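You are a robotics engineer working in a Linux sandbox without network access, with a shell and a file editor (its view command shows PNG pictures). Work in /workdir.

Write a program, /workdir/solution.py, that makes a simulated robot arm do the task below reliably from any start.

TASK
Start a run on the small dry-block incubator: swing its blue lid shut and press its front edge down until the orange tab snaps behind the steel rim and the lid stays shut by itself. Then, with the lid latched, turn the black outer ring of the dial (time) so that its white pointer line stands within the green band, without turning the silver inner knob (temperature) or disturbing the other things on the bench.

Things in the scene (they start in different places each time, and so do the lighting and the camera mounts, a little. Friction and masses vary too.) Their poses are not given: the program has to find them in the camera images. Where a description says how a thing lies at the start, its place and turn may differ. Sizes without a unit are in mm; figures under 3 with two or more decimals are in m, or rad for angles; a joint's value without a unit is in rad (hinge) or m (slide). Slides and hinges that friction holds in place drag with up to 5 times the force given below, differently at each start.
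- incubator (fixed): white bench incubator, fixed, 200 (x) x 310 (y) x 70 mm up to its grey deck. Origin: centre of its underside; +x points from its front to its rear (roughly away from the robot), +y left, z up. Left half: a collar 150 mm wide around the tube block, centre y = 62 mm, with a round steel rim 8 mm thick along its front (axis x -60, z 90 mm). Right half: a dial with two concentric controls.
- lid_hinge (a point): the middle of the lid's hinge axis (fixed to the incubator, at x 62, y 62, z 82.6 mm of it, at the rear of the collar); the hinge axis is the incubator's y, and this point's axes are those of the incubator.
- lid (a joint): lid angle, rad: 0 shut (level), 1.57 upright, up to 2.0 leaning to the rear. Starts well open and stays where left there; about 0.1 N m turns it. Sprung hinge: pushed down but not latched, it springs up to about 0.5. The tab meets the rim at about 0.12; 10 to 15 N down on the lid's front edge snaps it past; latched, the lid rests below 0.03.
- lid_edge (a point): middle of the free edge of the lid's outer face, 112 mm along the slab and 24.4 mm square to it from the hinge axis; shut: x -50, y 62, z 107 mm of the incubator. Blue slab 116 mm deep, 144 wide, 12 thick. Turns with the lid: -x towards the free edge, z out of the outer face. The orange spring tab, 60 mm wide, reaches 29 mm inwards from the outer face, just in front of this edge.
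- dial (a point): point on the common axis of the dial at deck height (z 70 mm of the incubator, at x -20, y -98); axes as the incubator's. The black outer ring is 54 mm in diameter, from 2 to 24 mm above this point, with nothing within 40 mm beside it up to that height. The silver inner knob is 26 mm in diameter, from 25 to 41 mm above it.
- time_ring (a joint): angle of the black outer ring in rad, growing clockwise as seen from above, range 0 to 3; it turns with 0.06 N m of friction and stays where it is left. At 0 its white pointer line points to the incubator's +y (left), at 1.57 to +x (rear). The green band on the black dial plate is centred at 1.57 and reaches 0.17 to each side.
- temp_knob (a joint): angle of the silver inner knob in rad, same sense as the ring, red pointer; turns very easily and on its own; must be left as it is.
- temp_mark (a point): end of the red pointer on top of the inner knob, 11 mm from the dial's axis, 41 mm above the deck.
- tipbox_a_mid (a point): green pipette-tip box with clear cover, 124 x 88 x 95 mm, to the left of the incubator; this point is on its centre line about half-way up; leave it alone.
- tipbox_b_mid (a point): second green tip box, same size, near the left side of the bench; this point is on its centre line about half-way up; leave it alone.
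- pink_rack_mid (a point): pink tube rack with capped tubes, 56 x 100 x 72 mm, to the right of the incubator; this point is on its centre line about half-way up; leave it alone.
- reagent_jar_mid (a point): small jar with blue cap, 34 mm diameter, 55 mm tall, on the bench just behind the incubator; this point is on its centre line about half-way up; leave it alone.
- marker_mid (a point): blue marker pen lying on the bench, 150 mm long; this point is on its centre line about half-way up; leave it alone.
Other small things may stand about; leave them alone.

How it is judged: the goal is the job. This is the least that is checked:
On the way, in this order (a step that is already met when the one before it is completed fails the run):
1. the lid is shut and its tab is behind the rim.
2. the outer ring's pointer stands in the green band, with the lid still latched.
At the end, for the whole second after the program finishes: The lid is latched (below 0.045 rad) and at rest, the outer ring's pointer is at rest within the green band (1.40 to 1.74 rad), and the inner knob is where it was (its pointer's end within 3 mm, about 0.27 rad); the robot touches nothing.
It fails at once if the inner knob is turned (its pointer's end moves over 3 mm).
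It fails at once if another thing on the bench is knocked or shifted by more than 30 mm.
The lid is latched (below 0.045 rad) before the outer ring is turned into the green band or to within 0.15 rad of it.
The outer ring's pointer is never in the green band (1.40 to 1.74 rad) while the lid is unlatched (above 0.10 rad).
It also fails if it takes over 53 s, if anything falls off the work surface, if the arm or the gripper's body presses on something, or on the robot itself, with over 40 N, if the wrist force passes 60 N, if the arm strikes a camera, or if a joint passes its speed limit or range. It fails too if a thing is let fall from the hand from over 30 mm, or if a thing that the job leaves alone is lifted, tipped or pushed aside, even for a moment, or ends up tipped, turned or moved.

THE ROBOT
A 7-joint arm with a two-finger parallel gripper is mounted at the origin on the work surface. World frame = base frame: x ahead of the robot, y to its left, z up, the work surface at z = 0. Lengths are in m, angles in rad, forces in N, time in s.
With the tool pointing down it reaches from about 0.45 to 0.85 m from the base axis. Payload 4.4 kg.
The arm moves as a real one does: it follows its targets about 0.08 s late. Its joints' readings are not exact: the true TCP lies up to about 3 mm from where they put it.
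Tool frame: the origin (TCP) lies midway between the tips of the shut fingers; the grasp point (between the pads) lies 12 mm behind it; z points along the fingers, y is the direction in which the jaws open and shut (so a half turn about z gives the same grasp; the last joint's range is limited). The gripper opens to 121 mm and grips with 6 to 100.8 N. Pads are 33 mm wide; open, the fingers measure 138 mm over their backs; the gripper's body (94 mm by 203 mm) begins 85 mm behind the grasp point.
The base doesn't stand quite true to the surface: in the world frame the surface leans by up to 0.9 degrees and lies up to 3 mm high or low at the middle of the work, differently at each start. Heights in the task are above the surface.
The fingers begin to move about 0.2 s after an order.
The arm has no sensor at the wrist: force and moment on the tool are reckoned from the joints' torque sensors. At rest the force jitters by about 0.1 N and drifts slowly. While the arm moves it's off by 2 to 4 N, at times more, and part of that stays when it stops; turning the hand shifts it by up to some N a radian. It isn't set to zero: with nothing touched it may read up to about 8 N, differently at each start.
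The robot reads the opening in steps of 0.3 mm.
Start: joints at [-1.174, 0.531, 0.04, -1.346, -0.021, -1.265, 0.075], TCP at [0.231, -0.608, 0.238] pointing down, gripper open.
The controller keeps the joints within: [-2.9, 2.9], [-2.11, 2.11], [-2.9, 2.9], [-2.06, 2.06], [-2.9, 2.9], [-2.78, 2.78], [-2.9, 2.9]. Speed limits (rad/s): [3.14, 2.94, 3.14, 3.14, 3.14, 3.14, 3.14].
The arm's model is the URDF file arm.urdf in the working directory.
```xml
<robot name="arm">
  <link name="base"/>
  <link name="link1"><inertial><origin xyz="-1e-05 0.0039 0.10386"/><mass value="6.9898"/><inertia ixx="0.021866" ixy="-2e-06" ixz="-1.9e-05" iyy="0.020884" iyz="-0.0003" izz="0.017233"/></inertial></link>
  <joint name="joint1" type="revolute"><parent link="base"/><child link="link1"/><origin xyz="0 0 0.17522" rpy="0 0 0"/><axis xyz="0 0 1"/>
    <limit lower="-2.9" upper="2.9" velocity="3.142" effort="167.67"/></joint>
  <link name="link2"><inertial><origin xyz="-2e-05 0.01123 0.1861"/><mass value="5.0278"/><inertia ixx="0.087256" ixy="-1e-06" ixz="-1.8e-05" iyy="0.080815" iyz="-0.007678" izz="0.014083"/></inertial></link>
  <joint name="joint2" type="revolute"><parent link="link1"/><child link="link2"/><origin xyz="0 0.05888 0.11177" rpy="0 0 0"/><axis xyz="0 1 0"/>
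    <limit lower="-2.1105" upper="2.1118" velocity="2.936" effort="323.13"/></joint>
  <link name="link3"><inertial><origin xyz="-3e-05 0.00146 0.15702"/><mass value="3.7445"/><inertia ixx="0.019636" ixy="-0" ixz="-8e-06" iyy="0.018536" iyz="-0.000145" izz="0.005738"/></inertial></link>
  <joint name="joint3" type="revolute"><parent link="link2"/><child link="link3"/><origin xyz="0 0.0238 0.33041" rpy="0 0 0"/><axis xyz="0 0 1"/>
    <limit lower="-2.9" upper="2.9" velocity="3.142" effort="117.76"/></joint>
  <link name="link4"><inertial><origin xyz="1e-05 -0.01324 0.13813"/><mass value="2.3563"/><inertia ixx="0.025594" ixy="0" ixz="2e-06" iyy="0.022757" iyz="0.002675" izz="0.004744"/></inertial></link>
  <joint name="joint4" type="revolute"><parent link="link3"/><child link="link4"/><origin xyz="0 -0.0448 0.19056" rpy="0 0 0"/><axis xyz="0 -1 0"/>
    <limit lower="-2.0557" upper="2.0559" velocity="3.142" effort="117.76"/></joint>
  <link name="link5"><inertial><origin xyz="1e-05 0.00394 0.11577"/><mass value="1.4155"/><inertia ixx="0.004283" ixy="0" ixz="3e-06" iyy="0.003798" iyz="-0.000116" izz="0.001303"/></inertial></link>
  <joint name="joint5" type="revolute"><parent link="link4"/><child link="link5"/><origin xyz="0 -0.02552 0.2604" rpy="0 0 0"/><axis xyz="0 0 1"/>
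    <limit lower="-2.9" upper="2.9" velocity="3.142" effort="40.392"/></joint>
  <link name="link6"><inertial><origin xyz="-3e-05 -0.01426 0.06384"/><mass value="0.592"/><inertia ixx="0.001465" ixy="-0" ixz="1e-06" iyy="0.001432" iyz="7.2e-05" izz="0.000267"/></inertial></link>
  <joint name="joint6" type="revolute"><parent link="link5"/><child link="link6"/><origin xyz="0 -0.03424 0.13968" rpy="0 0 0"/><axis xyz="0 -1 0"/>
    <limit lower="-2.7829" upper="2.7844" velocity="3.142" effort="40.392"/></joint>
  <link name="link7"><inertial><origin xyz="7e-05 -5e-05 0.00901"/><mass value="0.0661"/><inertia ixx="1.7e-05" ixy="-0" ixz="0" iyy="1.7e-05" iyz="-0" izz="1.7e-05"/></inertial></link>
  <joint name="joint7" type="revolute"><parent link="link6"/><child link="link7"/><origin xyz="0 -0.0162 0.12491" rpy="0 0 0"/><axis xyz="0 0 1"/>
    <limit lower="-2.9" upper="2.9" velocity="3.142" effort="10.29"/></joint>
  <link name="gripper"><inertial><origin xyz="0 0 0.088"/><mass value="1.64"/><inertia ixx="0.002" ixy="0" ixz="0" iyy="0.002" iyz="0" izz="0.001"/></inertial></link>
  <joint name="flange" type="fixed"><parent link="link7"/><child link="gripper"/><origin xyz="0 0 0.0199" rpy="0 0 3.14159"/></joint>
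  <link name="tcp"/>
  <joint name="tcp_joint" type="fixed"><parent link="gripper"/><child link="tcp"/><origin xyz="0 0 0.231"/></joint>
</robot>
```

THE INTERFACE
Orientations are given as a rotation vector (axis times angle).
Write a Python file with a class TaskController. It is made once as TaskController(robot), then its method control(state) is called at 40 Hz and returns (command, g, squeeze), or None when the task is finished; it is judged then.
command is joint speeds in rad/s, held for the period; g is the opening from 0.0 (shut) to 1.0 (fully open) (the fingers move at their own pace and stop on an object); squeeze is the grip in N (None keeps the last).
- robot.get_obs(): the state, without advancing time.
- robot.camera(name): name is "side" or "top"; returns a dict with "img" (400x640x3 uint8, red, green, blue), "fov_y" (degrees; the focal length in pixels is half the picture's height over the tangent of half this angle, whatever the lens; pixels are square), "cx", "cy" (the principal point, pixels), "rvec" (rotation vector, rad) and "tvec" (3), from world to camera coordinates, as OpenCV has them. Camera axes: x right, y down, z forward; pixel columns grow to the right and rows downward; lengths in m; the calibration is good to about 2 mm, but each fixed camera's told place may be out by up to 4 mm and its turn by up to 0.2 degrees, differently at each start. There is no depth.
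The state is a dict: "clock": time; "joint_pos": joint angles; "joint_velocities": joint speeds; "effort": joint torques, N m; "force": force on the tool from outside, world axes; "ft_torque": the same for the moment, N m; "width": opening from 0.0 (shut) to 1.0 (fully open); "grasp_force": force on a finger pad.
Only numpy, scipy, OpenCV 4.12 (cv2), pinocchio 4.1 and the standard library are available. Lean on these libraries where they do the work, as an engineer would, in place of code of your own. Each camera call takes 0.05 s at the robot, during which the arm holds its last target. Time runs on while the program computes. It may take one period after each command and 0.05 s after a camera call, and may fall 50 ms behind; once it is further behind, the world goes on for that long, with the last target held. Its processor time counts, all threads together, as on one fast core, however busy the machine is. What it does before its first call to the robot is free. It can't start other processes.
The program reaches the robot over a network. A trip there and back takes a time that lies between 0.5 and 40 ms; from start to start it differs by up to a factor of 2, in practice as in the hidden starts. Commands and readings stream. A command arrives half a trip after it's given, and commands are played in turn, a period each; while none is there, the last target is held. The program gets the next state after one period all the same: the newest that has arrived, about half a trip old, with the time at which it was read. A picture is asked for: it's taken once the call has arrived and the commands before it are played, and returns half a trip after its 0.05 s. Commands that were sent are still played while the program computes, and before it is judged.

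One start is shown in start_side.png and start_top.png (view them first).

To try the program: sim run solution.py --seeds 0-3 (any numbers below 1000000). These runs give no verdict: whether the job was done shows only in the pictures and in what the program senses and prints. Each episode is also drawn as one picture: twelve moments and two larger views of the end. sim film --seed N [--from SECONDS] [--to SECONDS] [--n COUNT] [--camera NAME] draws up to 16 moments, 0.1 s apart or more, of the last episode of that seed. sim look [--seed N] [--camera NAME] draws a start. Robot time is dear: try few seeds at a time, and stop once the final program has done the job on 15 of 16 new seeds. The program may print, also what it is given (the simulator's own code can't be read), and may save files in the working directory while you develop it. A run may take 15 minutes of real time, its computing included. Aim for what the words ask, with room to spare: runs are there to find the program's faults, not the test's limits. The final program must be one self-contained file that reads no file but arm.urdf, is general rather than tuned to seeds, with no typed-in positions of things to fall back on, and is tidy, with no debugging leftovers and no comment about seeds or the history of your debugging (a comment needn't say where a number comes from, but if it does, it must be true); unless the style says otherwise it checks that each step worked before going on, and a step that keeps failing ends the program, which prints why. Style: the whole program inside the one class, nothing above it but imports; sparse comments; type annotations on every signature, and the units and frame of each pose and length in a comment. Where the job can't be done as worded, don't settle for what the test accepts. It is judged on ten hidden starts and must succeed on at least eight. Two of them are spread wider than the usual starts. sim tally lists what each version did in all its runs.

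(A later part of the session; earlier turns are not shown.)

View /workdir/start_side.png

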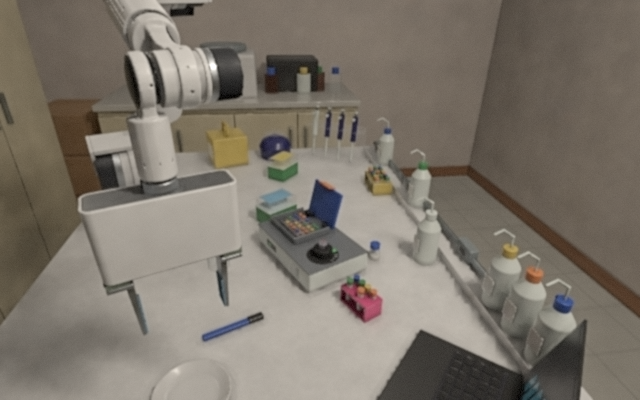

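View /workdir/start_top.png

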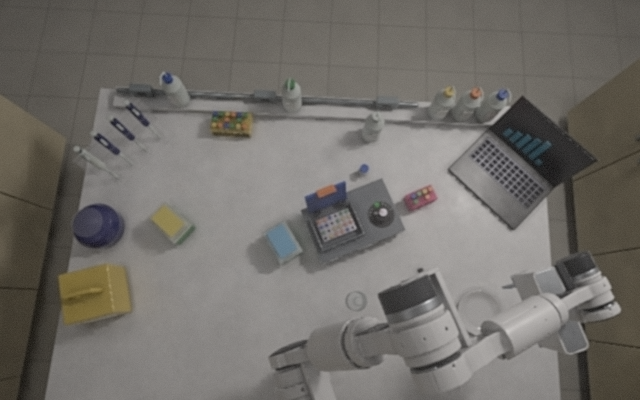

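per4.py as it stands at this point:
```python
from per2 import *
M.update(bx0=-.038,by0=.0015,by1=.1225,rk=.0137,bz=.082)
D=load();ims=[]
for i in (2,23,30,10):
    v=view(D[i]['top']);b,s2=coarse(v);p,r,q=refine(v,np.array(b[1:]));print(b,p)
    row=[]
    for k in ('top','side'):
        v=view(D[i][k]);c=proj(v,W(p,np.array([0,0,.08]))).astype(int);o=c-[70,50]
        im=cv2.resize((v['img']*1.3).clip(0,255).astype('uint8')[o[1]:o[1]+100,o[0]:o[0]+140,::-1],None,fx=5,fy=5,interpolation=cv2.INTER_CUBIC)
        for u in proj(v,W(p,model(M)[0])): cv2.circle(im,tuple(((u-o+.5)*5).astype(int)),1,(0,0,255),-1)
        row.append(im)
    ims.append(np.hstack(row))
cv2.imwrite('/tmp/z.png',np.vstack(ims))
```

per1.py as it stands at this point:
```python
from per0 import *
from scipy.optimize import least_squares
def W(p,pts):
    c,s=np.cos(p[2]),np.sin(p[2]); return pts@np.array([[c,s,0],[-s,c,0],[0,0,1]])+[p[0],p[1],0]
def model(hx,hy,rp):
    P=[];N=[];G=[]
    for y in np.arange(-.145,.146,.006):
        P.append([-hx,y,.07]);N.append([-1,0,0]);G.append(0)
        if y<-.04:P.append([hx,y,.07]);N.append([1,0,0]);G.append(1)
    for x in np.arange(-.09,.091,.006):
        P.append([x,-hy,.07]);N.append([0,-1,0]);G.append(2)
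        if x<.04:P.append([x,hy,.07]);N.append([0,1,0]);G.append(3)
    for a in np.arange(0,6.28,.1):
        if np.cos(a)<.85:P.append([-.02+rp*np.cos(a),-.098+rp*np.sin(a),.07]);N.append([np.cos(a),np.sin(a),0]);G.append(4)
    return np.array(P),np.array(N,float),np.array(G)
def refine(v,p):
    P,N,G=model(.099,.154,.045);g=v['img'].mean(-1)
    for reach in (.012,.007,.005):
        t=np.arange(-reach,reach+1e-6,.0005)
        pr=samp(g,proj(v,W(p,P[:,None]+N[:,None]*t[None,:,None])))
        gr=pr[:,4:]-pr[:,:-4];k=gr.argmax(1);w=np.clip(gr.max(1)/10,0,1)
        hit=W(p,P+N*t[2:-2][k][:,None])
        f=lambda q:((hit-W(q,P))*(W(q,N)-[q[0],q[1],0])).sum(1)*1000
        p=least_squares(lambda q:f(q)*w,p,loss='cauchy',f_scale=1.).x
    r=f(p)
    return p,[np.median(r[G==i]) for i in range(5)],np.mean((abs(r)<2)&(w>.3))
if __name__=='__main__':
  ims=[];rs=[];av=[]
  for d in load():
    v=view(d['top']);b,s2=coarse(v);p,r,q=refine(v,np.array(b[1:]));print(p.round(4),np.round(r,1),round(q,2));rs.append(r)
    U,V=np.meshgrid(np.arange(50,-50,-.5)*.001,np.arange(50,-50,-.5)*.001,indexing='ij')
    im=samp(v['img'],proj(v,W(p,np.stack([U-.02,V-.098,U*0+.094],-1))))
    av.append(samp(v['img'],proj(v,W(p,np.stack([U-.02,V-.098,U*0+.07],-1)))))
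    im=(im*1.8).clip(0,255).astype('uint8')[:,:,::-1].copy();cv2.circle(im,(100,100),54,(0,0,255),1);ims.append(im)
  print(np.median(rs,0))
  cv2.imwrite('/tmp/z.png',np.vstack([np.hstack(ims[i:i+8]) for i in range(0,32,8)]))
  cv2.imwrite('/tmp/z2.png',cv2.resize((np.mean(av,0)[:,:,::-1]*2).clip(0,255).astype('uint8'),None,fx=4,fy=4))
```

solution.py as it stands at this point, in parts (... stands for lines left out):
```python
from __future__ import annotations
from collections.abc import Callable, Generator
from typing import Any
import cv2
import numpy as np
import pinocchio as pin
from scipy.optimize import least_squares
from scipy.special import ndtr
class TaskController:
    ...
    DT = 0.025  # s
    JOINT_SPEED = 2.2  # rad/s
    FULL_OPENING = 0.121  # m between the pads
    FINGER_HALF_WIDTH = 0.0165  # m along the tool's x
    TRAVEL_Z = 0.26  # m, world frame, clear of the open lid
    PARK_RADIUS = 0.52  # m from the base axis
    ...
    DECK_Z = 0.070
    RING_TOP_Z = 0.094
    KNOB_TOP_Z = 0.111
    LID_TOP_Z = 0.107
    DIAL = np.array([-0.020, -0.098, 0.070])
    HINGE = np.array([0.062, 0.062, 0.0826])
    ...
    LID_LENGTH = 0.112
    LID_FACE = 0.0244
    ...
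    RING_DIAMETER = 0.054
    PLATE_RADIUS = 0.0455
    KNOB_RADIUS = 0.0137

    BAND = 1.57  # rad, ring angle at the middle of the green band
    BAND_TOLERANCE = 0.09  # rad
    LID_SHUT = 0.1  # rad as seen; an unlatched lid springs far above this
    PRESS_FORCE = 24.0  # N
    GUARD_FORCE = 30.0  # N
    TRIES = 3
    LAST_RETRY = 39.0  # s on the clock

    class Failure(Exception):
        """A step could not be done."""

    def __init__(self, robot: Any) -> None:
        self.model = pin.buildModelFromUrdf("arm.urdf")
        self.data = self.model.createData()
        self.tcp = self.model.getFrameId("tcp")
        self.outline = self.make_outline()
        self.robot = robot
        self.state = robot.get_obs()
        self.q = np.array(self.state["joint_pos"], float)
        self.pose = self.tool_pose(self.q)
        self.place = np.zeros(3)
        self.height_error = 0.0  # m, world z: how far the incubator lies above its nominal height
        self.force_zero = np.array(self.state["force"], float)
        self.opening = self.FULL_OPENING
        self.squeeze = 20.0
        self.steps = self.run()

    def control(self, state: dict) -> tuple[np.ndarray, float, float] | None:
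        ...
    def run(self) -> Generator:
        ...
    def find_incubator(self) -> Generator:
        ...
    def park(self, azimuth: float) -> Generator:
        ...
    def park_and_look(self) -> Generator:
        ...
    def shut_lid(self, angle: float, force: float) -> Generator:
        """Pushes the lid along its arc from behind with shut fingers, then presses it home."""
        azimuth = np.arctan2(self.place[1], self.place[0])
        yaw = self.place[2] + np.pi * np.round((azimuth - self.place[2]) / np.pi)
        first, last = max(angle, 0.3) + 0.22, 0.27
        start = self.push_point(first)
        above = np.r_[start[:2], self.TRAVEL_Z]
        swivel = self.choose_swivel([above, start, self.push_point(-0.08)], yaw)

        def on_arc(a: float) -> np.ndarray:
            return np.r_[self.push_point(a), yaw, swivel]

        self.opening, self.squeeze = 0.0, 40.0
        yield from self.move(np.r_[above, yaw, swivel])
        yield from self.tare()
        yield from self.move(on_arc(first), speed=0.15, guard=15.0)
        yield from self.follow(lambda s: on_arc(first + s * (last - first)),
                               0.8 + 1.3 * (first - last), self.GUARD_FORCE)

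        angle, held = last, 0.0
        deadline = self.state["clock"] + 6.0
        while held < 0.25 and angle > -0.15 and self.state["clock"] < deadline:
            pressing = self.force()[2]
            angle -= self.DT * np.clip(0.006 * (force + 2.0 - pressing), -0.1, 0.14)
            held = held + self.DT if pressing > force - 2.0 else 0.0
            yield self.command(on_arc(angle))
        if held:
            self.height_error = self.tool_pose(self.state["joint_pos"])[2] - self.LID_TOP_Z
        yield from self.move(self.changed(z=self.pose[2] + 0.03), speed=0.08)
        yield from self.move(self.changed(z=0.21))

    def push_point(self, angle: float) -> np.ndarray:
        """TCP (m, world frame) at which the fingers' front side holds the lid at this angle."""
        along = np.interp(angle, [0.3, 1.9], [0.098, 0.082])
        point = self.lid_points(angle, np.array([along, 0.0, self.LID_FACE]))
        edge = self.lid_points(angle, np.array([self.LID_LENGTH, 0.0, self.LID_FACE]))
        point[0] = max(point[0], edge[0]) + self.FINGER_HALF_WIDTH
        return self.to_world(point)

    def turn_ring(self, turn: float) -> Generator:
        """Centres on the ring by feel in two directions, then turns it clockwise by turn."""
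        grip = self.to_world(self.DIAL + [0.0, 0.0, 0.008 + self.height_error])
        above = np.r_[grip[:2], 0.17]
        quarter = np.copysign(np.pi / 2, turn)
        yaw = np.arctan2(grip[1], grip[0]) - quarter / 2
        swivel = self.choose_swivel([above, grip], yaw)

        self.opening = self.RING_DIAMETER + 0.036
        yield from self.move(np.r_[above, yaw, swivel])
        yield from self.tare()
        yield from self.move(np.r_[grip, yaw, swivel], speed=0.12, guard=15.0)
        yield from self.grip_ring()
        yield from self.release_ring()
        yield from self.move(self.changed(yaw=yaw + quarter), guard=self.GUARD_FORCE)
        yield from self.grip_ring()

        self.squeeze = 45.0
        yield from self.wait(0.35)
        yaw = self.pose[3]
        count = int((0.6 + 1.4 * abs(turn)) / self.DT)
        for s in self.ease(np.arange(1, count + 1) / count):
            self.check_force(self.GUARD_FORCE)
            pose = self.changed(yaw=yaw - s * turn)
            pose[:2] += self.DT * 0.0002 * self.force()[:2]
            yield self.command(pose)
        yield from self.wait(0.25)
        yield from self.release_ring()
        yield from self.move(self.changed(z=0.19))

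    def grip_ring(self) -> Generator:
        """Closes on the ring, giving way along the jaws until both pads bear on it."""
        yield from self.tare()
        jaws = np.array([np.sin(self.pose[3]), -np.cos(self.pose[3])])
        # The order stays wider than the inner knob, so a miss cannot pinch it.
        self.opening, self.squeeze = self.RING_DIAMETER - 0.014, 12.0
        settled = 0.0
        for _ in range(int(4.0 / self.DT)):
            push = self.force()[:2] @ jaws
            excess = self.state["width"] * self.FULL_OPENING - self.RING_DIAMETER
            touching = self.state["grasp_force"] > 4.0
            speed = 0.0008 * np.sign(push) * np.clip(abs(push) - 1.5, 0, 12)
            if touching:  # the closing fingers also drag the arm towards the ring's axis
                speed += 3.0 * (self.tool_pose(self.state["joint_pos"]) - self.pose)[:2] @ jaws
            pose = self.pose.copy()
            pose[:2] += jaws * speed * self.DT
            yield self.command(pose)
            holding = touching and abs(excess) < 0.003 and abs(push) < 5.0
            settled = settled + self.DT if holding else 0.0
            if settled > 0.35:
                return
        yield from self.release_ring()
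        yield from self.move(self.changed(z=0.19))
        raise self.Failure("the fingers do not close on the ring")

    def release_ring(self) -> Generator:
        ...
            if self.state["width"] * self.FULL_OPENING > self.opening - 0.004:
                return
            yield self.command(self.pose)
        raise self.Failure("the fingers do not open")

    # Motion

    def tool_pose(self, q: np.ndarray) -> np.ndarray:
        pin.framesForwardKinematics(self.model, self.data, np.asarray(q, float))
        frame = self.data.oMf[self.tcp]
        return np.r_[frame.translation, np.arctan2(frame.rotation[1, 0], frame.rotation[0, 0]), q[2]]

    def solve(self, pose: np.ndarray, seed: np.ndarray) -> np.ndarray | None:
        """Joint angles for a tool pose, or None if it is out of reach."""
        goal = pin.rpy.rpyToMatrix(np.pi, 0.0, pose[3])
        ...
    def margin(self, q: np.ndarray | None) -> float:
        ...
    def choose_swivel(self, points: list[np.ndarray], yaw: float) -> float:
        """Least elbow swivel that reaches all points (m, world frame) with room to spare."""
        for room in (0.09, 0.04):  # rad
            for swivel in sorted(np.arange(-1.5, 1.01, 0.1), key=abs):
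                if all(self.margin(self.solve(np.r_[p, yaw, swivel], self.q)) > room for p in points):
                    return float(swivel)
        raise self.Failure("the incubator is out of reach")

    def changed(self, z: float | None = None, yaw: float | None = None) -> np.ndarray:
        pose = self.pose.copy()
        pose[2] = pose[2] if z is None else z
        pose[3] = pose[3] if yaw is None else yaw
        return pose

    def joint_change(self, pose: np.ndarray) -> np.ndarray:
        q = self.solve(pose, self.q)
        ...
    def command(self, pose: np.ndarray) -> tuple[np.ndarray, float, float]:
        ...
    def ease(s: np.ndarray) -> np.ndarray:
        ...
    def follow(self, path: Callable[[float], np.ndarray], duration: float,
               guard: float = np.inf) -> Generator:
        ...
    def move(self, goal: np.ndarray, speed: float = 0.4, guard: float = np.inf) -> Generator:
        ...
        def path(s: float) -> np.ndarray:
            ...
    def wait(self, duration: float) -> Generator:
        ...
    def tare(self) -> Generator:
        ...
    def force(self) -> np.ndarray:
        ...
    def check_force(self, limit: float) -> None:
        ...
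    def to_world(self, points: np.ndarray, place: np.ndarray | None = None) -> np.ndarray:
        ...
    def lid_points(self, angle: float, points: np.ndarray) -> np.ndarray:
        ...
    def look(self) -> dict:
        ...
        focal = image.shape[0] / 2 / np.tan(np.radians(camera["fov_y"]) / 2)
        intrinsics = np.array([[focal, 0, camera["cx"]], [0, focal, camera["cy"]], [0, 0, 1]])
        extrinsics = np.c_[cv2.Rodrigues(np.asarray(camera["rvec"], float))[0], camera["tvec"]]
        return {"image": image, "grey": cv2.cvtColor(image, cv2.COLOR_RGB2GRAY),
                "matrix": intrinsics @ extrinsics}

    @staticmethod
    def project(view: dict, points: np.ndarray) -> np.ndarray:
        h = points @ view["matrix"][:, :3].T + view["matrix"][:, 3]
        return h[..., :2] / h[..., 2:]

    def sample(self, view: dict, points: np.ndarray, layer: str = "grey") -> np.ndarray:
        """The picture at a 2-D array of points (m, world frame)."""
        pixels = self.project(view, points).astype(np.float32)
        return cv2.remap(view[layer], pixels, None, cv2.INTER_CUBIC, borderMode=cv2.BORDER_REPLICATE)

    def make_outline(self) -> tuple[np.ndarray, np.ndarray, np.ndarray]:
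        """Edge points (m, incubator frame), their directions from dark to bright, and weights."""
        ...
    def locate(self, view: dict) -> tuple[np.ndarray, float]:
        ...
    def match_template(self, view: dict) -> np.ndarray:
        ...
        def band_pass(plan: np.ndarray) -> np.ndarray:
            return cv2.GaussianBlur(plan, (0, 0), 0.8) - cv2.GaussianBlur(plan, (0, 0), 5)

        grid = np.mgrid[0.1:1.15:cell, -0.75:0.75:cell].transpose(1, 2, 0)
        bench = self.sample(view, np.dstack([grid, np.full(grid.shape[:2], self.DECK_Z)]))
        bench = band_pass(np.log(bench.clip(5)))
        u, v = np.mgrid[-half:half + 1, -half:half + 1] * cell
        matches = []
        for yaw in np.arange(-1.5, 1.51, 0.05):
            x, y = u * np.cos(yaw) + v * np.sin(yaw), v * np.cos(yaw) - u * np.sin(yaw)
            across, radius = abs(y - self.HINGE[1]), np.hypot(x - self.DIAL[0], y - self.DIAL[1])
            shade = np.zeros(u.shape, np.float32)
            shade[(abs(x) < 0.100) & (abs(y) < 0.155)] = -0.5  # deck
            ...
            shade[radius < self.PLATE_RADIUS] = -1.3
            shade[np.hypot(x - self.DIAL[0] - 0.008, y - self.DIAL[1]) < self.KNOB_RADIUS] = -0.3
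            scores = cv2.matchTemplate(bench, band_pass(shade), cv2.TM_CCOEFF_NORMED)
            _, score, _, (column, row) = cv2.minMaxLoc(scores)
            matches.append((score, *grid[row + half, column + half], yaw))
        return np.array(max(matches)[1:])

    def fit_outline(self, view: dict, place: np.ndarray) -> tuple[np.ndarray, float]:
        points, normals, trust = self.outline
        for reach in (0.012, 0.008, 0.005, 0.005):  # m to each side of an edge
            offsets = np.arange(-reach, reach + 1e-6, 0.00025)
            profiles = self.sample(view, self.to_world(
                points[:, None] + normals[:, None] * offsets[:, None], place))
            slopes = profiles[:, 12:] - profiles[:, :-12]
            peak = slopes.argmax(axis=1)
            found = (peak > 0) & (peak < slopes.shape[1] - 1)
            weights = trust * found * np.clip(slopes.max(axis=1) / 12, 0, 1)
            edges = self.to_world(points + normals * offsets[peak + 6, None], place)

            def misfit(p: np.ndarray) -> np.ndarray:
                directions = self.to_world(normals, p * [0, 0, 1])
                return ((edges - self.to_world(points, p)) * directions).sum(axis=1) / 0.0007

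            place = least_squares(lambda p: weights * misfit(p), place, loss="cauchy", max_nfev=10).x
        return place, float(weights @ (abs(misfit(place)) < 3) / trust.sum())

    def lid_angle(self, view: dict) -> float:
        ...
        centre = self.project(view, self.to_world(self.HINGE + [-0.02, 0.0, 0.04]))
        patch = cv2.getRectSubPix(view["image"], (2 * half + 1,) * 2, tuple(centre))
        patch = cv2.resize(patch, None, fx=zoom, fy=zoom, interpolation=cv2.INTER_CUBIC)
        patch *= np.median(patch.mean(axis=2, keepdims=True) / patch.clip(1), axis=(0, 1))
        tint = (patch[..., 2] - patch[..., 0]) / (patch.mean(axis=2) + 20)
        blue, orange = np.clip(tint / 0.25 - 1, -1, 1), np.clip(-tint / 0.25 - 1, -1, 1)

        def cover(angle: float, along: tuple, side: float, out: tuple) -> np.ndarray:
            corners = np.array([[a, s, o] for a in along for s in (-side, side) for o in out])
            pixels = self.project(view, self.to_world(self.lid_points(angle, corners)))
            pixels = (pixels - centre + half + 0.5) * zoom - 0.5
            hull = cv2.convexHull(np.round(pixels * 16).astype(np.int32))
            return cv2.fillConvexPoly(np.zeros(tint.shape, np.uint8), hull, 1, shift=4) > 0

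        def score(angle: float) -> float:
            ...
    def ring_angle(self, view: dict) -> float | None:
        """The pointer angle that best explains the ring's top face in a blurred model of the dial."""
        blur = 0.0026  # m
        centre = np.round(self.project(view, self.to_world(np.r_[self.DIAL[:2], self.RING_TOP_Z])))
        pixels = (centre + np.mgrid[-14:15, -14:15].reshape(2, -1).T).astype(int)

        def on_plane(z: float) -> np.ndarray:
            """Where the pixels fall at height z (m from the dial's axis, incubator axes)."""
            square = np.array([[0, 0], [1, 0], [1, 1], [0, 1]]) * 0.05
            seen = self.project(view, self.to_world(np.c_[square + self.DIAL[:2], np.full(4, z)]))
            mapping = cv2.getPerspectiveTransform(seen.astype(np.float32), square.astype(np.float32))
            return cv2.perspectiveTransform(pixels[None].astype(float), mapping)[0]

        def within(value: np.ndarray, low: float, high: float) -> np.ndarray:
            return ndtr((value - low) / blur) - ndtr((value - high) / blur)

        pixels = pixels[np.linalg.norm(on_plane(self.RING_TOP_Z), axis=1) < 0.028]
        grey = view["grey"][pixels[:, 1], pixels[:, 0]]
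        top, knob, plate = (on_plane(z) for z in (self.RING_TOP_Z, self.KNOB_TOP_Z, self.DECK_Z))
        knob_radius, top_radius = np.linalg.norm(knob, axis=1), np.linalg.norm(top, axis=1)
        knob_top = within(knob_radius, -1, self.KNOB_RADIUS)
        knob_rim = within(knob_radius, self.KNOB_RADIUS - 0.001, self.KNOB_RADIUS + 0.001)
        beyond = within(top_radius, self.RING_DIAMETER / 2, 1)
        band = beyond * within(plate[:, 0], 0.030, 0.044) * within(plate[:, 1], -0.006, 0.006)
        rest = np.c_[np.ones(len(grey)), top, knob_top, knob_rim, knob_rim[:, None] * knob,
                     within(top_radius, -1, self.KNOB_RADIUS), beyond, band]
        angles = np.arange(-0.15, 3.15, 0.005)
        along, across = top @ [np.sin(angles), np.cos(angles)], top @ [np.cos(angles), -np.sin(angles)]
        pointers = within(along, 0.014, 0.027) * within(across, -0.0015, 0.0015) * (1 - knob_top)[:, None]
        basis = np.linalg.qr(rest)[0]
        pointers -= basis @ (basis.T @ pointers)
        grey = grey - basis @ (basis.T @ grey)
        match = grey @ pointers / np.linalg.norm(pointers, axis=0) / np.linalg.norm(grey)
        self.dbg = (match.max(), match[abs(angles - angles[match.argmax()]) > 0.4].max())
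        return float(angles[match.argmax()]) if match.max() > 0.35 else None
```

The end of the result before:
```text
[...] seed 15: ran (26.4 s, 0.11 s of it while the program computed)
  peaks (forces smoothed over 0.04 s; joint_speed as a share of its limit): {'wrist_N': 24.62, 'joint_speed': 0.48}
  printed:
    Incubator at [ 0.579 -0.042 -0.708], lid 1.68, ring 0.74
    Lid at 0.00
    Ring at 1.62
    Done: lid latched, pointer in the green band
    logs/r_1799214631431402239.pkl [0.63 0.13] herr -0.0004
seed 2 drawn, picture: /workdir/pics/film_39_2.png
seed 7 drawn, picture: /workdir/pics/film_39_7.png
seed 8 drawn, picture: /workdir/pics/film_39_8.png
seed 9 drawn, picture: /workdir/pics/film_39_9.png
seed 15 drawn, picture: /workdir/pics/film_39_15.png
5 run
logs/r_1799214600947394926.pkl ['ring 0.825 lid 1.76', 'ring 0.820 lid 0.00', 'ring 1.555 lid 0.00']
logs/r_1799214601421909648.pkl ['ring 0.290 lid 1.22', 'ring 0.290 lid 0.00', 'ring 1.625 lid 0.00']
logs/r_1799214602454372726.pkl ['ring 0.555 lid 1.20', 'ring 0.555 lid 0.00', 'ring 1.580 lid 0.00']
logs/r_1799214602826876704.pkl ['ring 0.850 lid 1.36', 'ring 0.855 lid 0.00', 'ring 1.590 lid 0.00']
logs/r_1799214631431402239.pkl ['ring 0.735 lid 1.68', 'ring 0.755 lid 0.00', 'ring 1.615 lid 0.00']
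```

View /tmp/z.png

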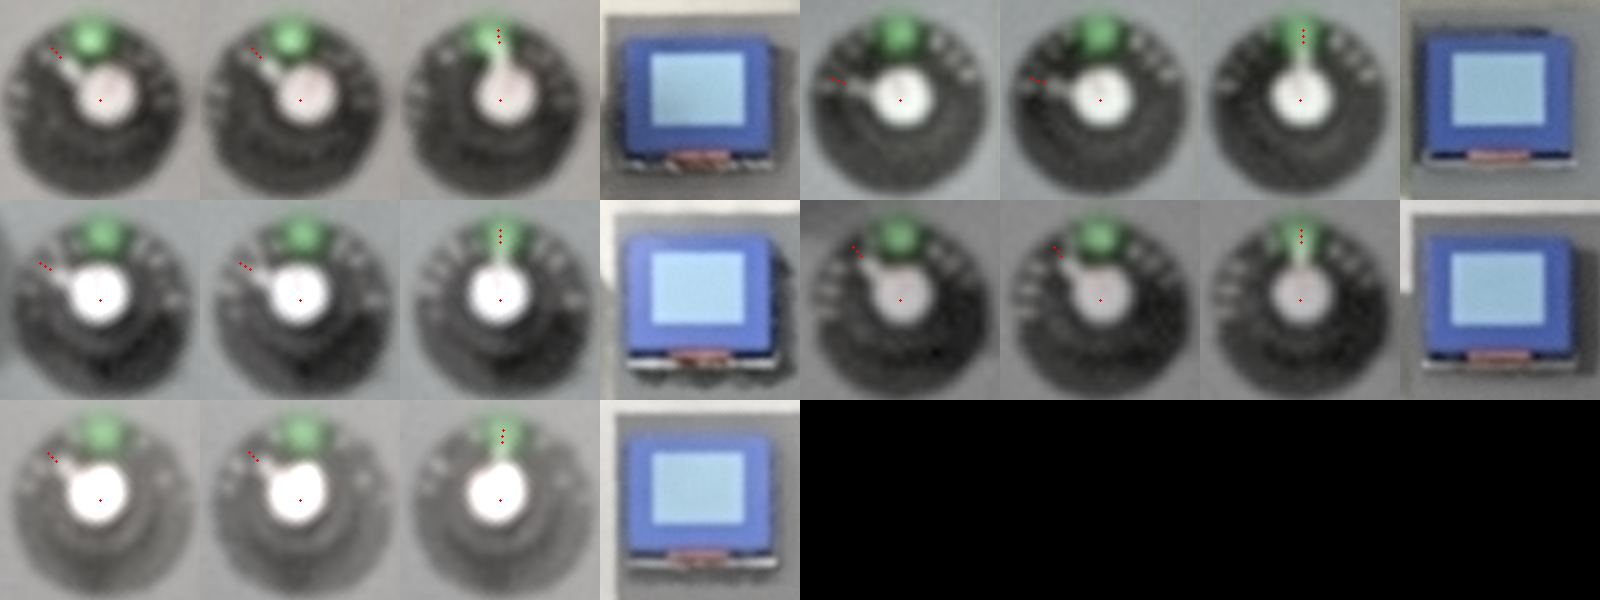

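```bash
cd /workdir; cat > ph.py <<'E'
import pickle,sys,glob,numpy as np,itertools
for f in sorted(glob.glob('logs/*.pkl'))[-int(sys.argv[1]):]:
    L=pickle.load(open(f,'rb'))['log'];o=[]
    for k,g in itertools.groupby(L,key=lambda r:r['ph']):
        g=list(g)
        if k in('shut_lid/follow','shut_lid','turn_ring/grip_ring','turn_ring'):
            o.append('%s %.1fs %.0fN d%.1f'%(k.split('/')[-1][:6],len(g)*.025,max(np.linalg.norm(r['f']) for r in g),np.linalg.norm(g[-1]['pose'][:2]-g[0]['pose'][:2])*1000))
    print(' | '.join(o),'| free %.0fN'%max(np.linalg.norm(r['f']) for r in L if r['ph'].startswith('turn_ring/move')),'q4 %.2f'%min(r['q'][3] for r in L))
E
python3 ph.py 5
cat > t2.txt <<'E'

class TaskController(TaskController):
    n=0;m=0
    def locate(s,v):
        s.n+=1; p,q=super().locate(v); print(p.round(4),q); return p,(0 if s.n==1 else q)
    def turn_ring(s,t):
        s.m+=1
        yield from super().turn_ring(t+(0.35 if s.m==1 else 0))
E
cat solution.py wrap.txt t2.txt > dev.py; sim run dev.py --seeds 10 --film; python3 ph.py 1
```

View /workdir/pics/film_39_8.png

```text
follow 3.0s 3N d154.9 | shut_l 2.5s 27N d10.2 | grip_r 1.0s 17N d3.8 | grip_r 0.8s 6N d0.4 | turn_r 1.6s 7N d1.0 | free 7N q4 -1.82
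follow 2.3s 4N d100.8 | shut_l 2.3s 26N d10.0 | grip_r 0.8s 5N d1.1 | grip_r 0.8s 17N d1.2 | turn_r 2.4s 10N d1.8 | free 8N q4 -1.97
follow 2.3s 4N d99.0 | shut_l 2.2s 26N d9.3 | grip_r 0.8s 12N d1.8 | grip_r 0.8s 5N d0.1 | turn_r 2.0s 10N d1.2 | free 5N q4 -1.87
follow 2.5s 4N d113.3 | shut_l 2.3s 27N d9.8 | grip_r 0.9s 19N d4.0 | grip_r 0.9s 22N d2.1 | turn_r 1.6s 5N d0.6 | free 6N q4 -1.84
follow 2.9s 3N d147.2 | shut_l 2.6s 26N d10.5 | grip_r 0.8s 6N d1.4 | grip_r 0.9s 30N d4.2 | turn_r 1.8s 15N d1.3 | free 5N q4 -1.92
seed 10: ran (42.7 s, 0.23 s of it while the program computed)
  peaks (forces smoothed over 0.04 s; joint_speed as a share of its limit): {'wrist_N': 27.28, 'joint_speed': 0.48}
  printed:
    [ 0.5011  0.0351 -0.0012] 0.7721838314265972
    [ 5.01e-01  3.49e-02 -1.00e-04] 0.7758546847919996
    Incubator at [ 0.501  0.035 -0.   ], lid 1.54, ring 0.41
    Lid at 0.00
    Ring at 1.96
    Ring at 1.55
    Done: lid latched, pointer in the green band
    logs/r_1799214704844337023.pkl herr 0.0040
seed 10 drawn, picture: /workdir/pics/film_40_10.png
1 run
Traceback (most recent call last):
  File "/workdir/ph.py", line 8, in <module>
    print(' | '.join(o),'| free %.0fN'%max(np.linalg.norm(r['f']) for r in L if r['ph'].startswith('turn_ring/move')),'q4 %.2f'%min(r['q'][3] for r in L))
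                                       ~~~^^^^^^^^^^^^^^^^^^^^^^^^^^^^^^^^^^^^^^^^^^^^^^^^^^^^^^^^^^^^^^^^^^^^^^^^^^^
ValueError: max() iterable argument is empty
```

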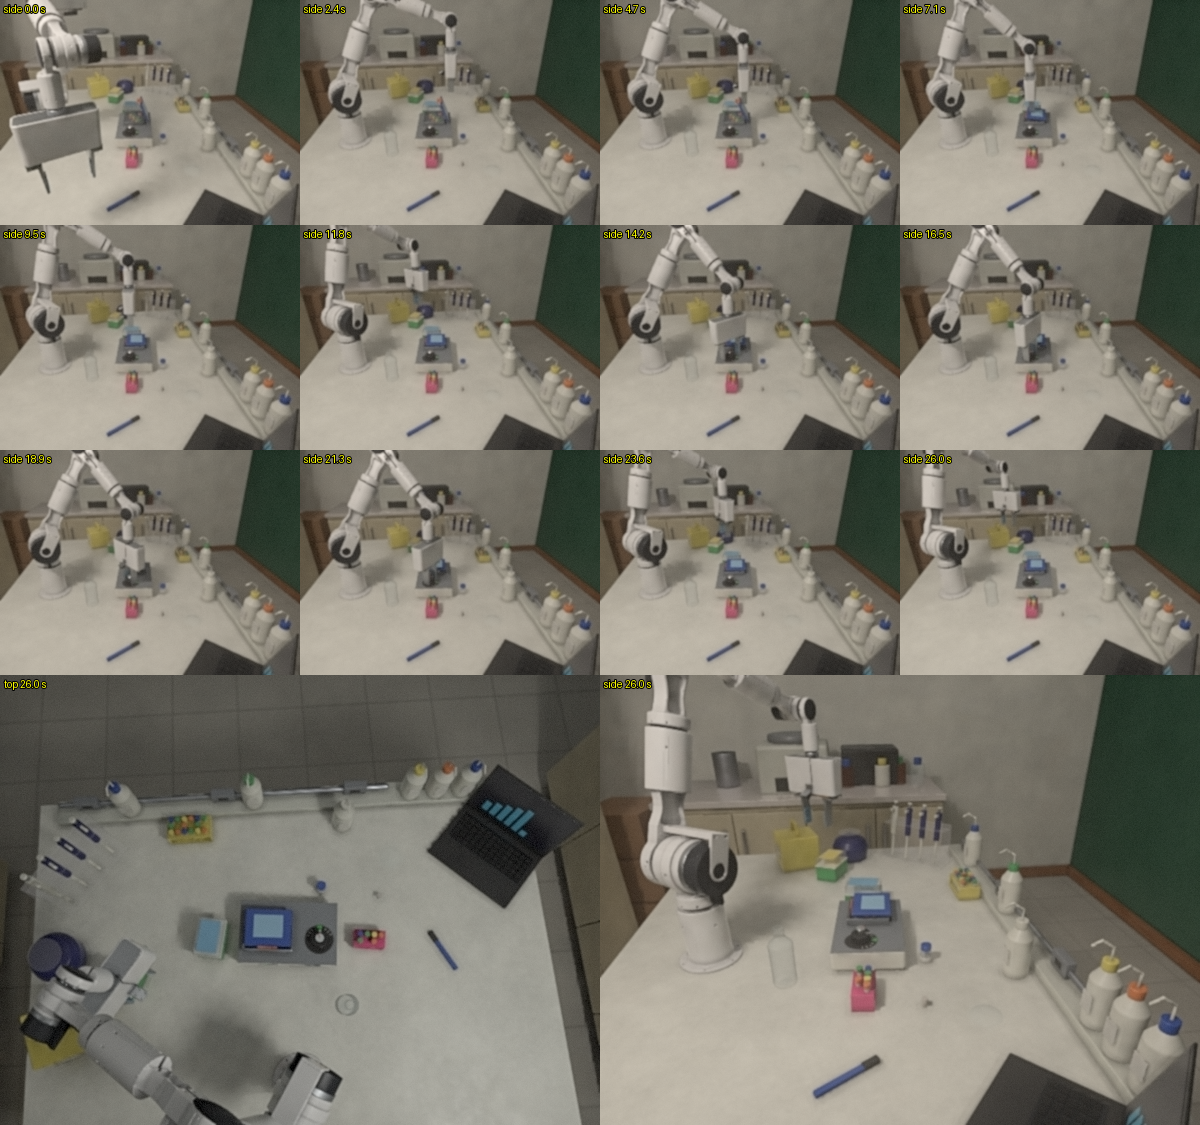

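```bash
cd /workdir; python3 - <<'E'
s=open('solution.py').read()
def rep(a,b):
    global s
    assert s.count(a)==1,a
    s=s.replace(a,b)
rep('''        # The order stays wider than the inner knob, so a miss cannot pinch it.
        self.opening, self.squeeze = self.RING_DIAMETER - 0.014, 12.0
        settled = 0.0
        for _ in range(int(4.0 / self.DT)):
''','''        self.squeeze = 12.0
        settled = 0.0
        for _ in range(int(4.5 / self.DT)):
            # Closes slowly and stops wider than the inner knob, so a miss cannot pinch it.
            self.opening = max(self.opening - 0.05 * self.DT, self.RING_DIAMETER - 0.014)
''')
rep("LAST_RETRY = 39.0","LAST_RETRY = 37.0")
import re
s=re.sub(r" *self\.dbg = .*\n","",s)
rep("self.pose = self.tool_pose(self.q)\n        self.place = np.zeros(3)","self.pose = self.tool_pose(self.q)  # commanded tool pose: m and rad, world frame\n        self.place = np.zeros(3)  # placement: m and rad, world frame")
rep("        self.opening = self.FULL_OPENING\n        self.squeeze = 20.0\n","        self.opening = self.FULL_OPENING  # m between the pads\n        self.squeeze = 20.0  # N\n")
rep("        start = self.push_point(first)\n","        start = self.push_point(first)  # m, world frame, clear behind the lid\n")
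rep("0.008 + self.height_error])\n","0.008 + self.height_error])  # m, world frame\n")
rep("        along = np.interp(angle, [0.3, 1.9], [0.098, 0.082])\n","        along = np.interp(angle, [0.3, 1.9], [0.098, 0.082])  # m along the slab from the hinge\n")
rep('''    def tool_pose(self, q: np.ndarray) -> np.ndarray:
''','''    def tool_pose(self, q: np.ndarray) -> np.ndarray:
        """Tool pose (m and rad, world frame) at these joint angles."""
''')
rep('''yaw: float | None = None) -> np.ndarray:
''','''yaw: float | None = None) -> np.ndarray:
        """The commanded pose with a new height (m) or yaw (rad), world frame."""
''')
rep('''        def cover(angle: float, along: tuple, side: float, out: tuple) -> np.ndarray:
''','''        def cover(angle: float, along: tuple, side: float, out: tuple) -> np.ndarray:
            """Pixel mask of a box on the lid (m from the hinge, axes as in lid_points)."""
''')
rep('''    def project(view: dict, points: np.ndarray) -> np.ndarray:
''','''    def project(view: dict, points: np.ndarray) -> np.ndarray:
        """Pixels of points (m, world frame)."""
''')
rep('''    def sample(self, view: dict, points: np.ndarray, layer: str = "grey") -> np.ndarray:
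        """The picture at''','''    def sample(self, view: dict, points: np.ndarray) -> np.ndarray:
        """The grey picture at''')
rep("view[layer]",'view["grey"]')
rep('''place: np.ndarray) -> tuple[np.ndarray, float]:
        points''','''place: np.ndarray) -> tuple[np.ndarray, float]:
        """Refines a placement (m and rad, world frame) on the picture's edges."""
        points''')
rep("            shade = np.zeros(u.shape, np.float32)\n","            shade = np.zeros(u.shape, np.float32)  # log brightness; x, y in m, incubator frame\n")
open('solution.py','w').write(s)
E
grep -n dbg solution.py; sim run solution.py --seeds 1000-1007 --film
```

```text
seed 1000: ran (26.92 s, 0.12 s of it while the program computed)
  peaks (forces smoothed over 0.04 s; joint_speed as a share of its limit): {'wrist_N': 24.32, 'joint_speed': 0.48}
  printed:
    Incubator at [ 0.605 -0.058 -0.703], lid 1.20, ring 0.40
    Lid at 0.00
    Ring at 1.58
    Done: lid latched, pointer in the green band
seed 1001: ran (27.77 s, 0.14 s of it while the program computed)
  peaks (forces smoothed over 0.04 s; joint_speed as a share of its limit): {'wrist_N': 26.09, 'joint_speed': 0.48}
  printed:
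    Incubator at [ 0.511 -0.111 -0.181], lid 1.78, ring 0.48
    Lid at 0.00
    Ring at 1.58
    Done: lid latched, pointer in the green band
seed 1002: ran (27.03 s, 0.12 s of it while the program computed)
  peaks (forces smoothed over 0.04 s; joint_speed as a share of its limit): {'wrist_N': 24.98, 'joint_speed': 0.48}
  printed:
    Incubator at [ 0.631 -0.085 -0.236], lid 1.24, ring 0.61
    Lid at 0.00
    Ring at 1.59
    Done: lid latched, pointer in the green band
seed 1003: ran (27.02 s, 0.12 s of it while the program computed)
  peaks (forces smoothed over 0.04 s; joint_speed as a share of its limit): {'wrist_N': 25.71, 'joint_speed': 0.48}
  printed:
    Incubator at [ 0.521 -0.073  0.103], lid 1.48, ring 0.69
    Lid at 0.00
    Ring at 1.59
    Done: lid latched, pointer in the green band
seed 1004: ran (27.08 s, 0.11 s of it while the program computed)
  peaks (forces smoothed over 0.04 s; joint_speed as a share of its limit): {'wrist_N': 28.17, 'joint_speed': 0.48}
  printed:
    Incubator at [ 0.603 -0.006  0.137], lid 1.20, ring 0.73
    Lid at 0.00
    Ring at 1.60
    Done: lid latched, pointer in the green band
seed 1005: ran (26.7 s, 0.13 s of it while the program computed)
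  peaks (forces smoothed over 0.04 s; joint_speed as a share of its limit): {'wrist_N': 25.87, 'joint_speed': 0.48}
  printed:
    Incubator at [0.497 0.092 0.025], lid 1.22, ring 0.80
    Lid at 0.00
    Ring at 1.59
    Done: lid latched, pointer in the green band
seed 1006: ran (27.57 s, 0.12 s of it while the program computed)
  peaks (forces smoothed over 0.04 s; joint_speed as a share of its limit): {'wrist_N': 27.16, 'joint_speed': 0.48}
  printed:
    Incubator at [ 0.578  0.05  -0.122], lid 1.54, ring 0.37
    Lid at 0.00
    Ring at 1.60
    Done: lid latched, pointer in the green band
seed 1007: ran (27.72 s, 0.12 s of it while the program computed)
  peaks (forces smoothed over 0.04 s; joint_speed as a share of its limit): {'wrist_N': 26.25, 'joint_speed': 0.48}
  printed:
    Incubator at [ 0.582  0.078 -0.142], lid 1.66, ring 0.78
    Lid at 0.00
    Ring at 1.61
    Done: lid latched, pointer in the green band
seed 1000 drawn, picture: /workdir/pics/film_48_1000.png
seed 1001 drawn, picture: /workdir/pics/film_48_1001.png
seed 1002 drawn, picture: /workdir/pics/film_48_1002.png
seed 1003 drawn, picture: /workdir/pics/film_48_1003.png
seed 1004 drawn, picture: /workdir/pics/film_48_1004.png
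seed 1005 drawn, picture: /workdir/pics/film_48_1005.png
seed 1006 drawn, picture: /workdir/pics/film_48_1006.png
seed 1007 drawn, picture: /workdir/pics/film_48_1007.png
8 run
```

```bash
cd /workdir; sim run solution.py --seeds 1008-1015 --film | grep -v drawn; sim tally; python3 - <<'E'
import cv2,glob,numpy as np
fs=sorted(glob.glob('pics/film_*_10[01][0-9].png'),key=lambda f:f[-8:]);print(len(fs))
T=[];S=[]
for f in fs:
    a=cv2.imread(f);t=a[675:,:600][170:330,170:440]
    t=cv2.resize((t*1.3).clip(0,255).astype('uint8'),None,fx=1.75,fy=1.75,interpolation=cv2.INTER_CUBIC);cv2.putText(t,f[-8:-4],(3,15),0,.5,(0,0,255));T.append(t)
    S.append(np.hstack([cv2.resize(a[450:675,900:1200][70:210,60:290],None,fx=1,fy=1),a[0:225,300:600][70:210,60:290]][::-1]))
cv2.imwrite('/tmp/z.png',np.vstack([np.hstack(T[i:i+4]) for i in range(0,16,4)]))
cv2.imwrite('/tmp/z2.png',np.vstack([np.hstack(S[i:i+4]) for i in range(0,16,4)]))
E
```

View /tmp/z.png

View /tmp/z2.png

```text
seed 1008: ran (27.53 s, 0.14 s of it while the program computed)
  peaks (forces smoothed over 0.04 s; joint_speed as a share of its limit): {'wrist_N': 27.49, 'joint_speed': 0.48}
  printed:
    Incubator at [ 0.454 -0.055  0.426], lid 1.40, ring 0.36
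    Lid at 0.00
    Ring at 1.56
    Done: lid latched, pointer in the green band
seed 1009: ran (26.34 s, 0.14 s of it while the program computed)
  peaks (forces smoothed over 0.04 s; joint_speed as a share of its limit): {'wrist_N': 24.72, 'joint_speed': 0.48}
  printed:
    Incubator at [ 0.436 -0.142 -0.553], lid 1.48, ring 0.84
    Lid at 0.00
    Ring at 1.58
    Done: lid latched, pointer in the green band
seed 1010: ran (27.35 s, 0.12 s of it while the program computed)
  peaks (forces smoothed over 0.04 s; joint_speed as a share of its limit): {'wrist_N': 24.79, 'joint_speed': 0.48}
  printed:
    Incubator at [ 0.554 -0.018  0.239], lid 1.38, ring 0.49
    Lid at 0.00
    Ring at 1.59
    Done: lid latched, pointer in the green band
seed 1011: ran (27.07 s, 0.12 s of it while the program computed)
  peaks (forces smoothed over 0.04 s; joint_speed as a share of its limit): {'wrist_N': 26.66, 'joint_speed': 0.48}
  printed:
    Incubator at [0.475 0.08  0.254], lid 1.42, ring 0.65
    Lid at 0.00
    Ring at 1.59
    Done: lid latched, pointer in the green band
seed 1012: ran (28.69 s, 0.11 s of it while the program computed)
  peaks (forces smoothed over 0.04 s; joint_speed as a share of its limit): {'wrist_N': 26.53, 'joint_speed': 0.48}
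  printed:
    Incubator at [0.62  0.027 0.2  ], lid 1.72, ring 0.39
    Lid at 0.00
    Ring at 1.61
    Done: lid latched, pointer in the green band
seed 1013: ran (26.97 s, 0.12 s of it while the program computed)
  peaks (forces smoothed over 0.04 s; joint_speed as a share of its limit): {'wrist_N': 29.04, 'joint_speed': 0.48}
  printed:
    Incubator at [ 0.438 -0.144 -0.056], lid 1.72, ring 0.89
    Lid at 0.00
    Ring at 1.57
    Done: lid latched, pointer in the green band
seed 1014: ran (28.12 s, 0.12 s of it while the program computed)
  peaks (forces smoothed over 0.04 s; joint_speed as a share of its limit): {'wrist_N': 28.05, 'joint_speed': 0.48}
  printed:
    Incubator at [ 0.513 -0.074  0.344], lid 1.80, ring 0.61
    Lid at 0.00
    Ring at 1.60
    Done: lid latched, pointer in the green band
seed 1015: ran (28.45 s, 0.12 s of it while the program computed)
  peaks (forces smoothed over 0.04 s; joint_speed as a share of its limit): {'wrist_N': 27.66, 'joint_speed': 0.48}
  printed:
    Incubator at [0.587 0.093 0.042], lid 1.86, ring 0.36
    Lid at 0.00
    Ring at 1.59
    Done: lid latched, pointer in the green band
8 run
version 1, cap.py: 8 runs, on seeds 0-7; peak wrist force 0 N, highest fall 0 mm, largest shift of a thing to be left alone 0 mm
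version 2, cap.py: 24 runs, on seeds 8-31; peak wrist force 0 N, highest fall 0 mm, largest shift of a thing to be left alone 0 mm
version 3, dev.py: 1 runs, on seeds 0; peak wrist force 29 N, highest fall 0 mm, largest shift of a thing to be left alone 0 mm
version 4, dev.py: 1 runs, on seeds 1; peak wrist force 33 N, highest fall 0 mm, largest shift of a thing to be left alone 0 mm
version 5, dev.py: 5 runs, on seeds 2,7-9,15; peak wrist force 26 N, highest fall 0 mm, largest shift of a thing to be left alone 0 mm
version 6, dev.py: 1 runs, on seeds 10; peak wrist force 27 N, highest fall 0 mm, largest shift of a thing to be left alone 0 mm
version 7, solution.py as it stands: 16 runs, on seeds 1000-1015; peak wrist force 29 N, highest fall 0 mm, largest shift of a thing to be left alone 0 mm
16
```

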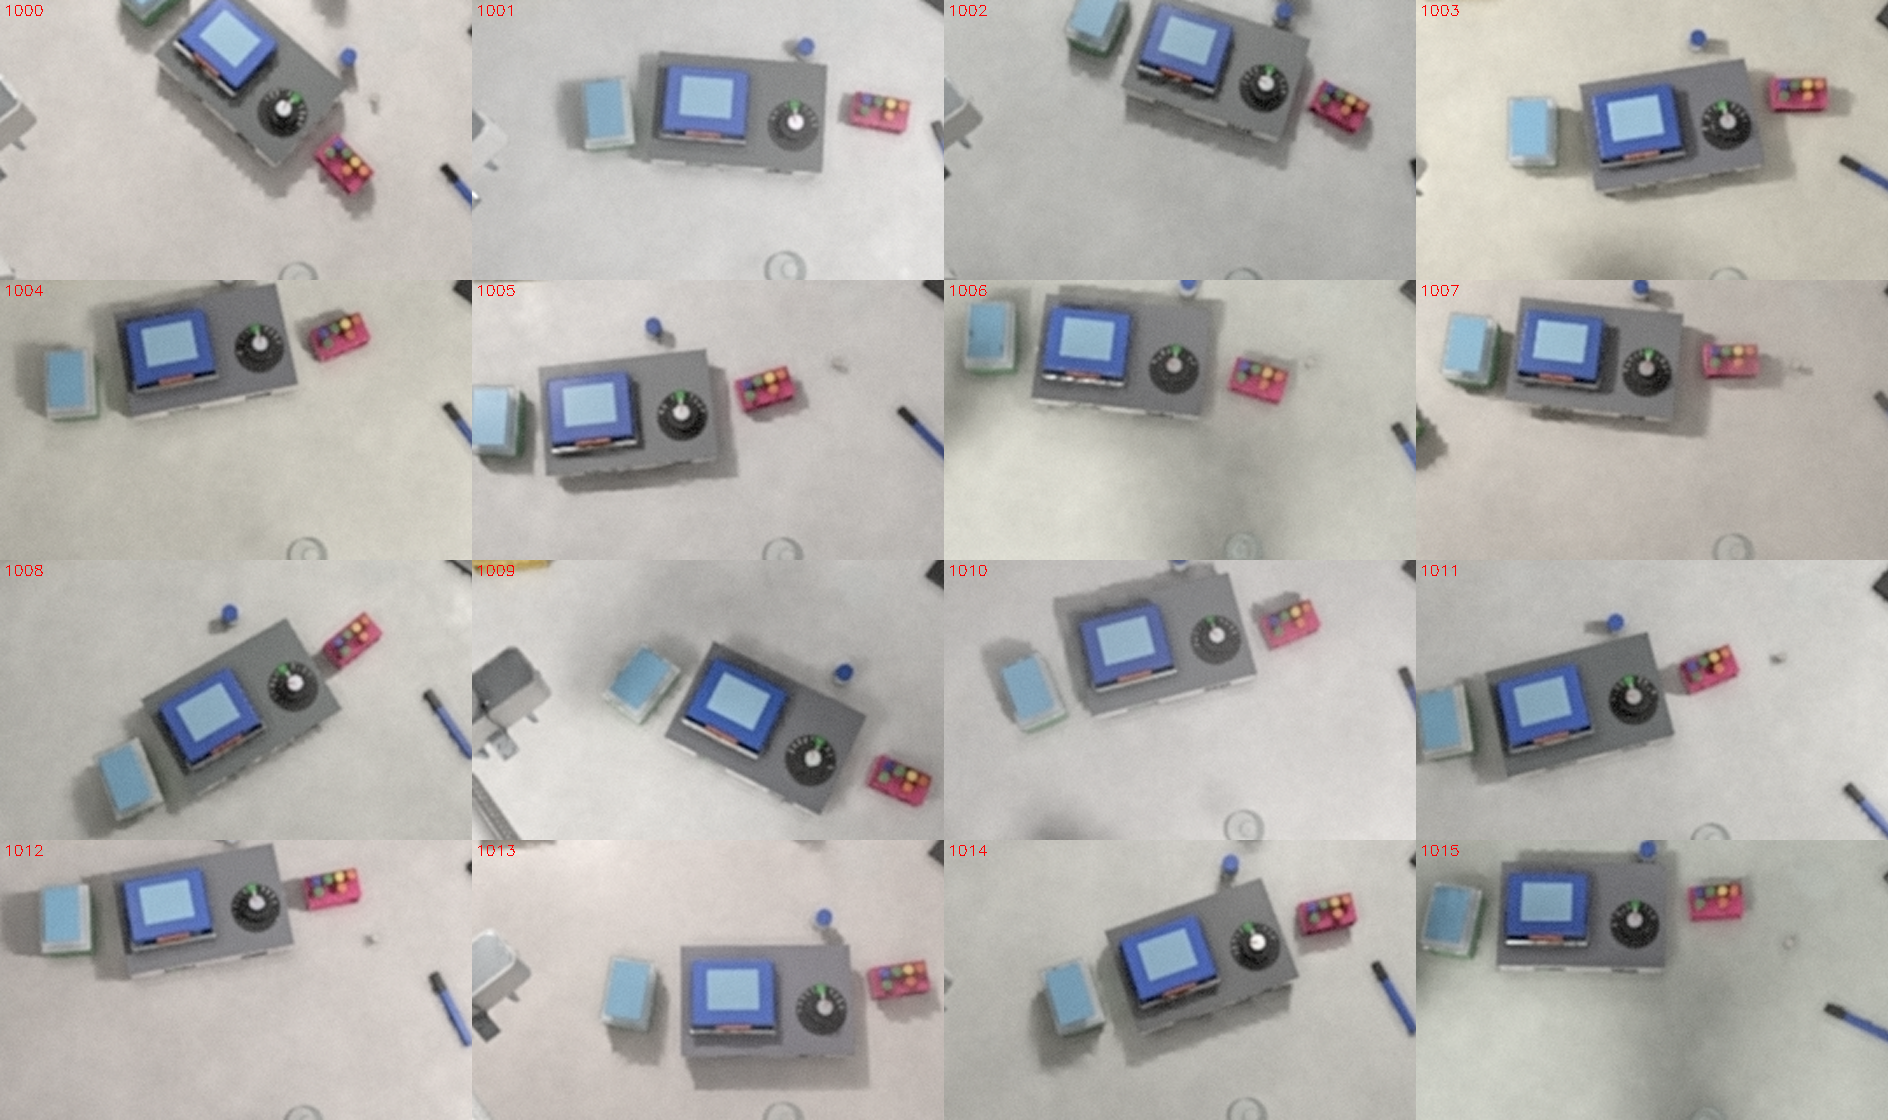

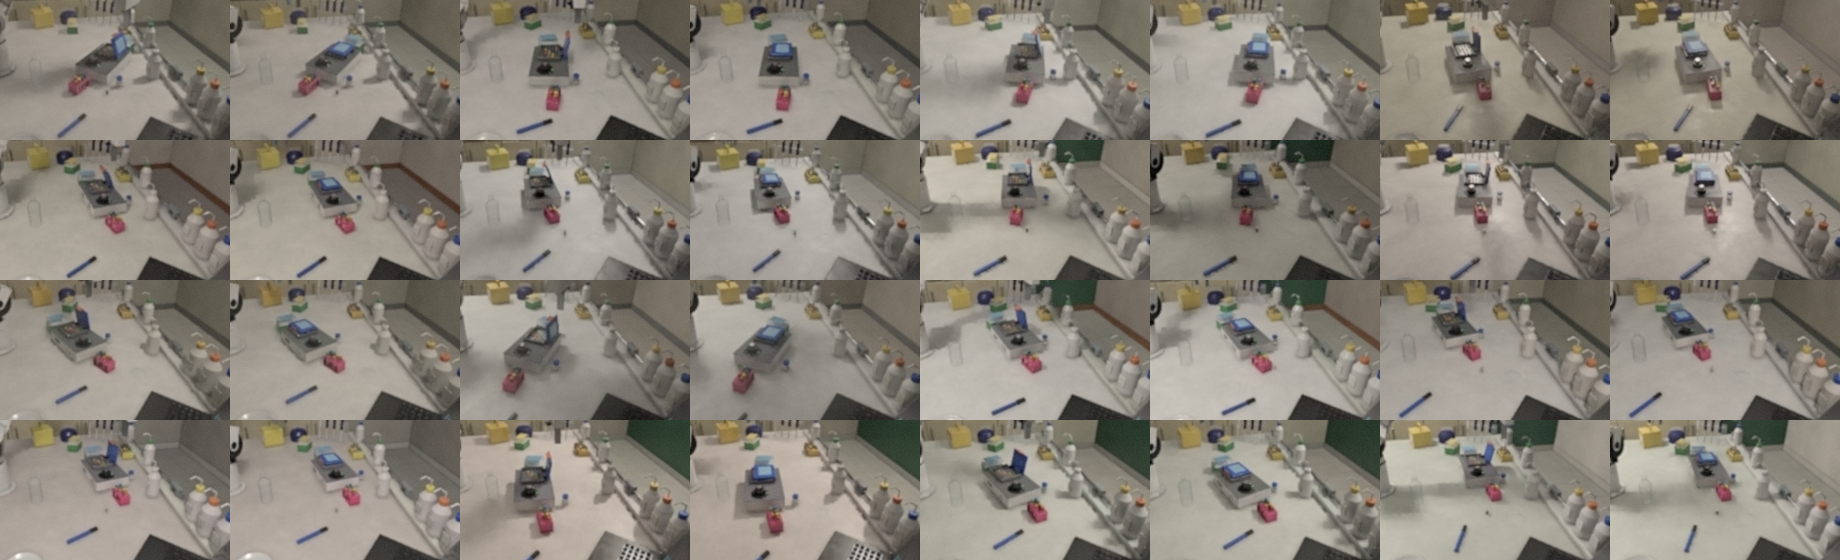

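```bash
cd /workdir; mkdir -p scratch; mv cap.py dev.py ld.py per?.py off.py kin.py k2.py ends.py show.py ph.py *.txt data logs scratch/; rm -rf __pycache__; python3 - <<'E'
import ast
t=ast.parse(open('solution.py').read())
print([type(n).__name__ for n in t.body])
print([f.name for f in ast.walk(t) if isinstance(f,ast.FunctionDef) and (f.returns is None or any(a.annotation is None and a.arg!='self' for a in f.args.args))])
E
grep -n "dbg\|pickle\|open(" solution.py; wc -l solution.py; sim tally | tail -1; ls
```

```text
['ImportFrom', 'ImportFrom', 'ImportFrom', 'Import', 'Import', 'Import', 'ImportFrom', 'ImportFrom', 'ClassDef']
[]
510 solution.py
version 7, solution.py as it stands: 16 runs, on seeds 1000-1015; peak wrist force 29 N, highest fall 0 mm, largest shift of a thing to be left alone 0 mm
arm.urdf
pics
scratch
solution.py
start_side.png
start_top.png
```

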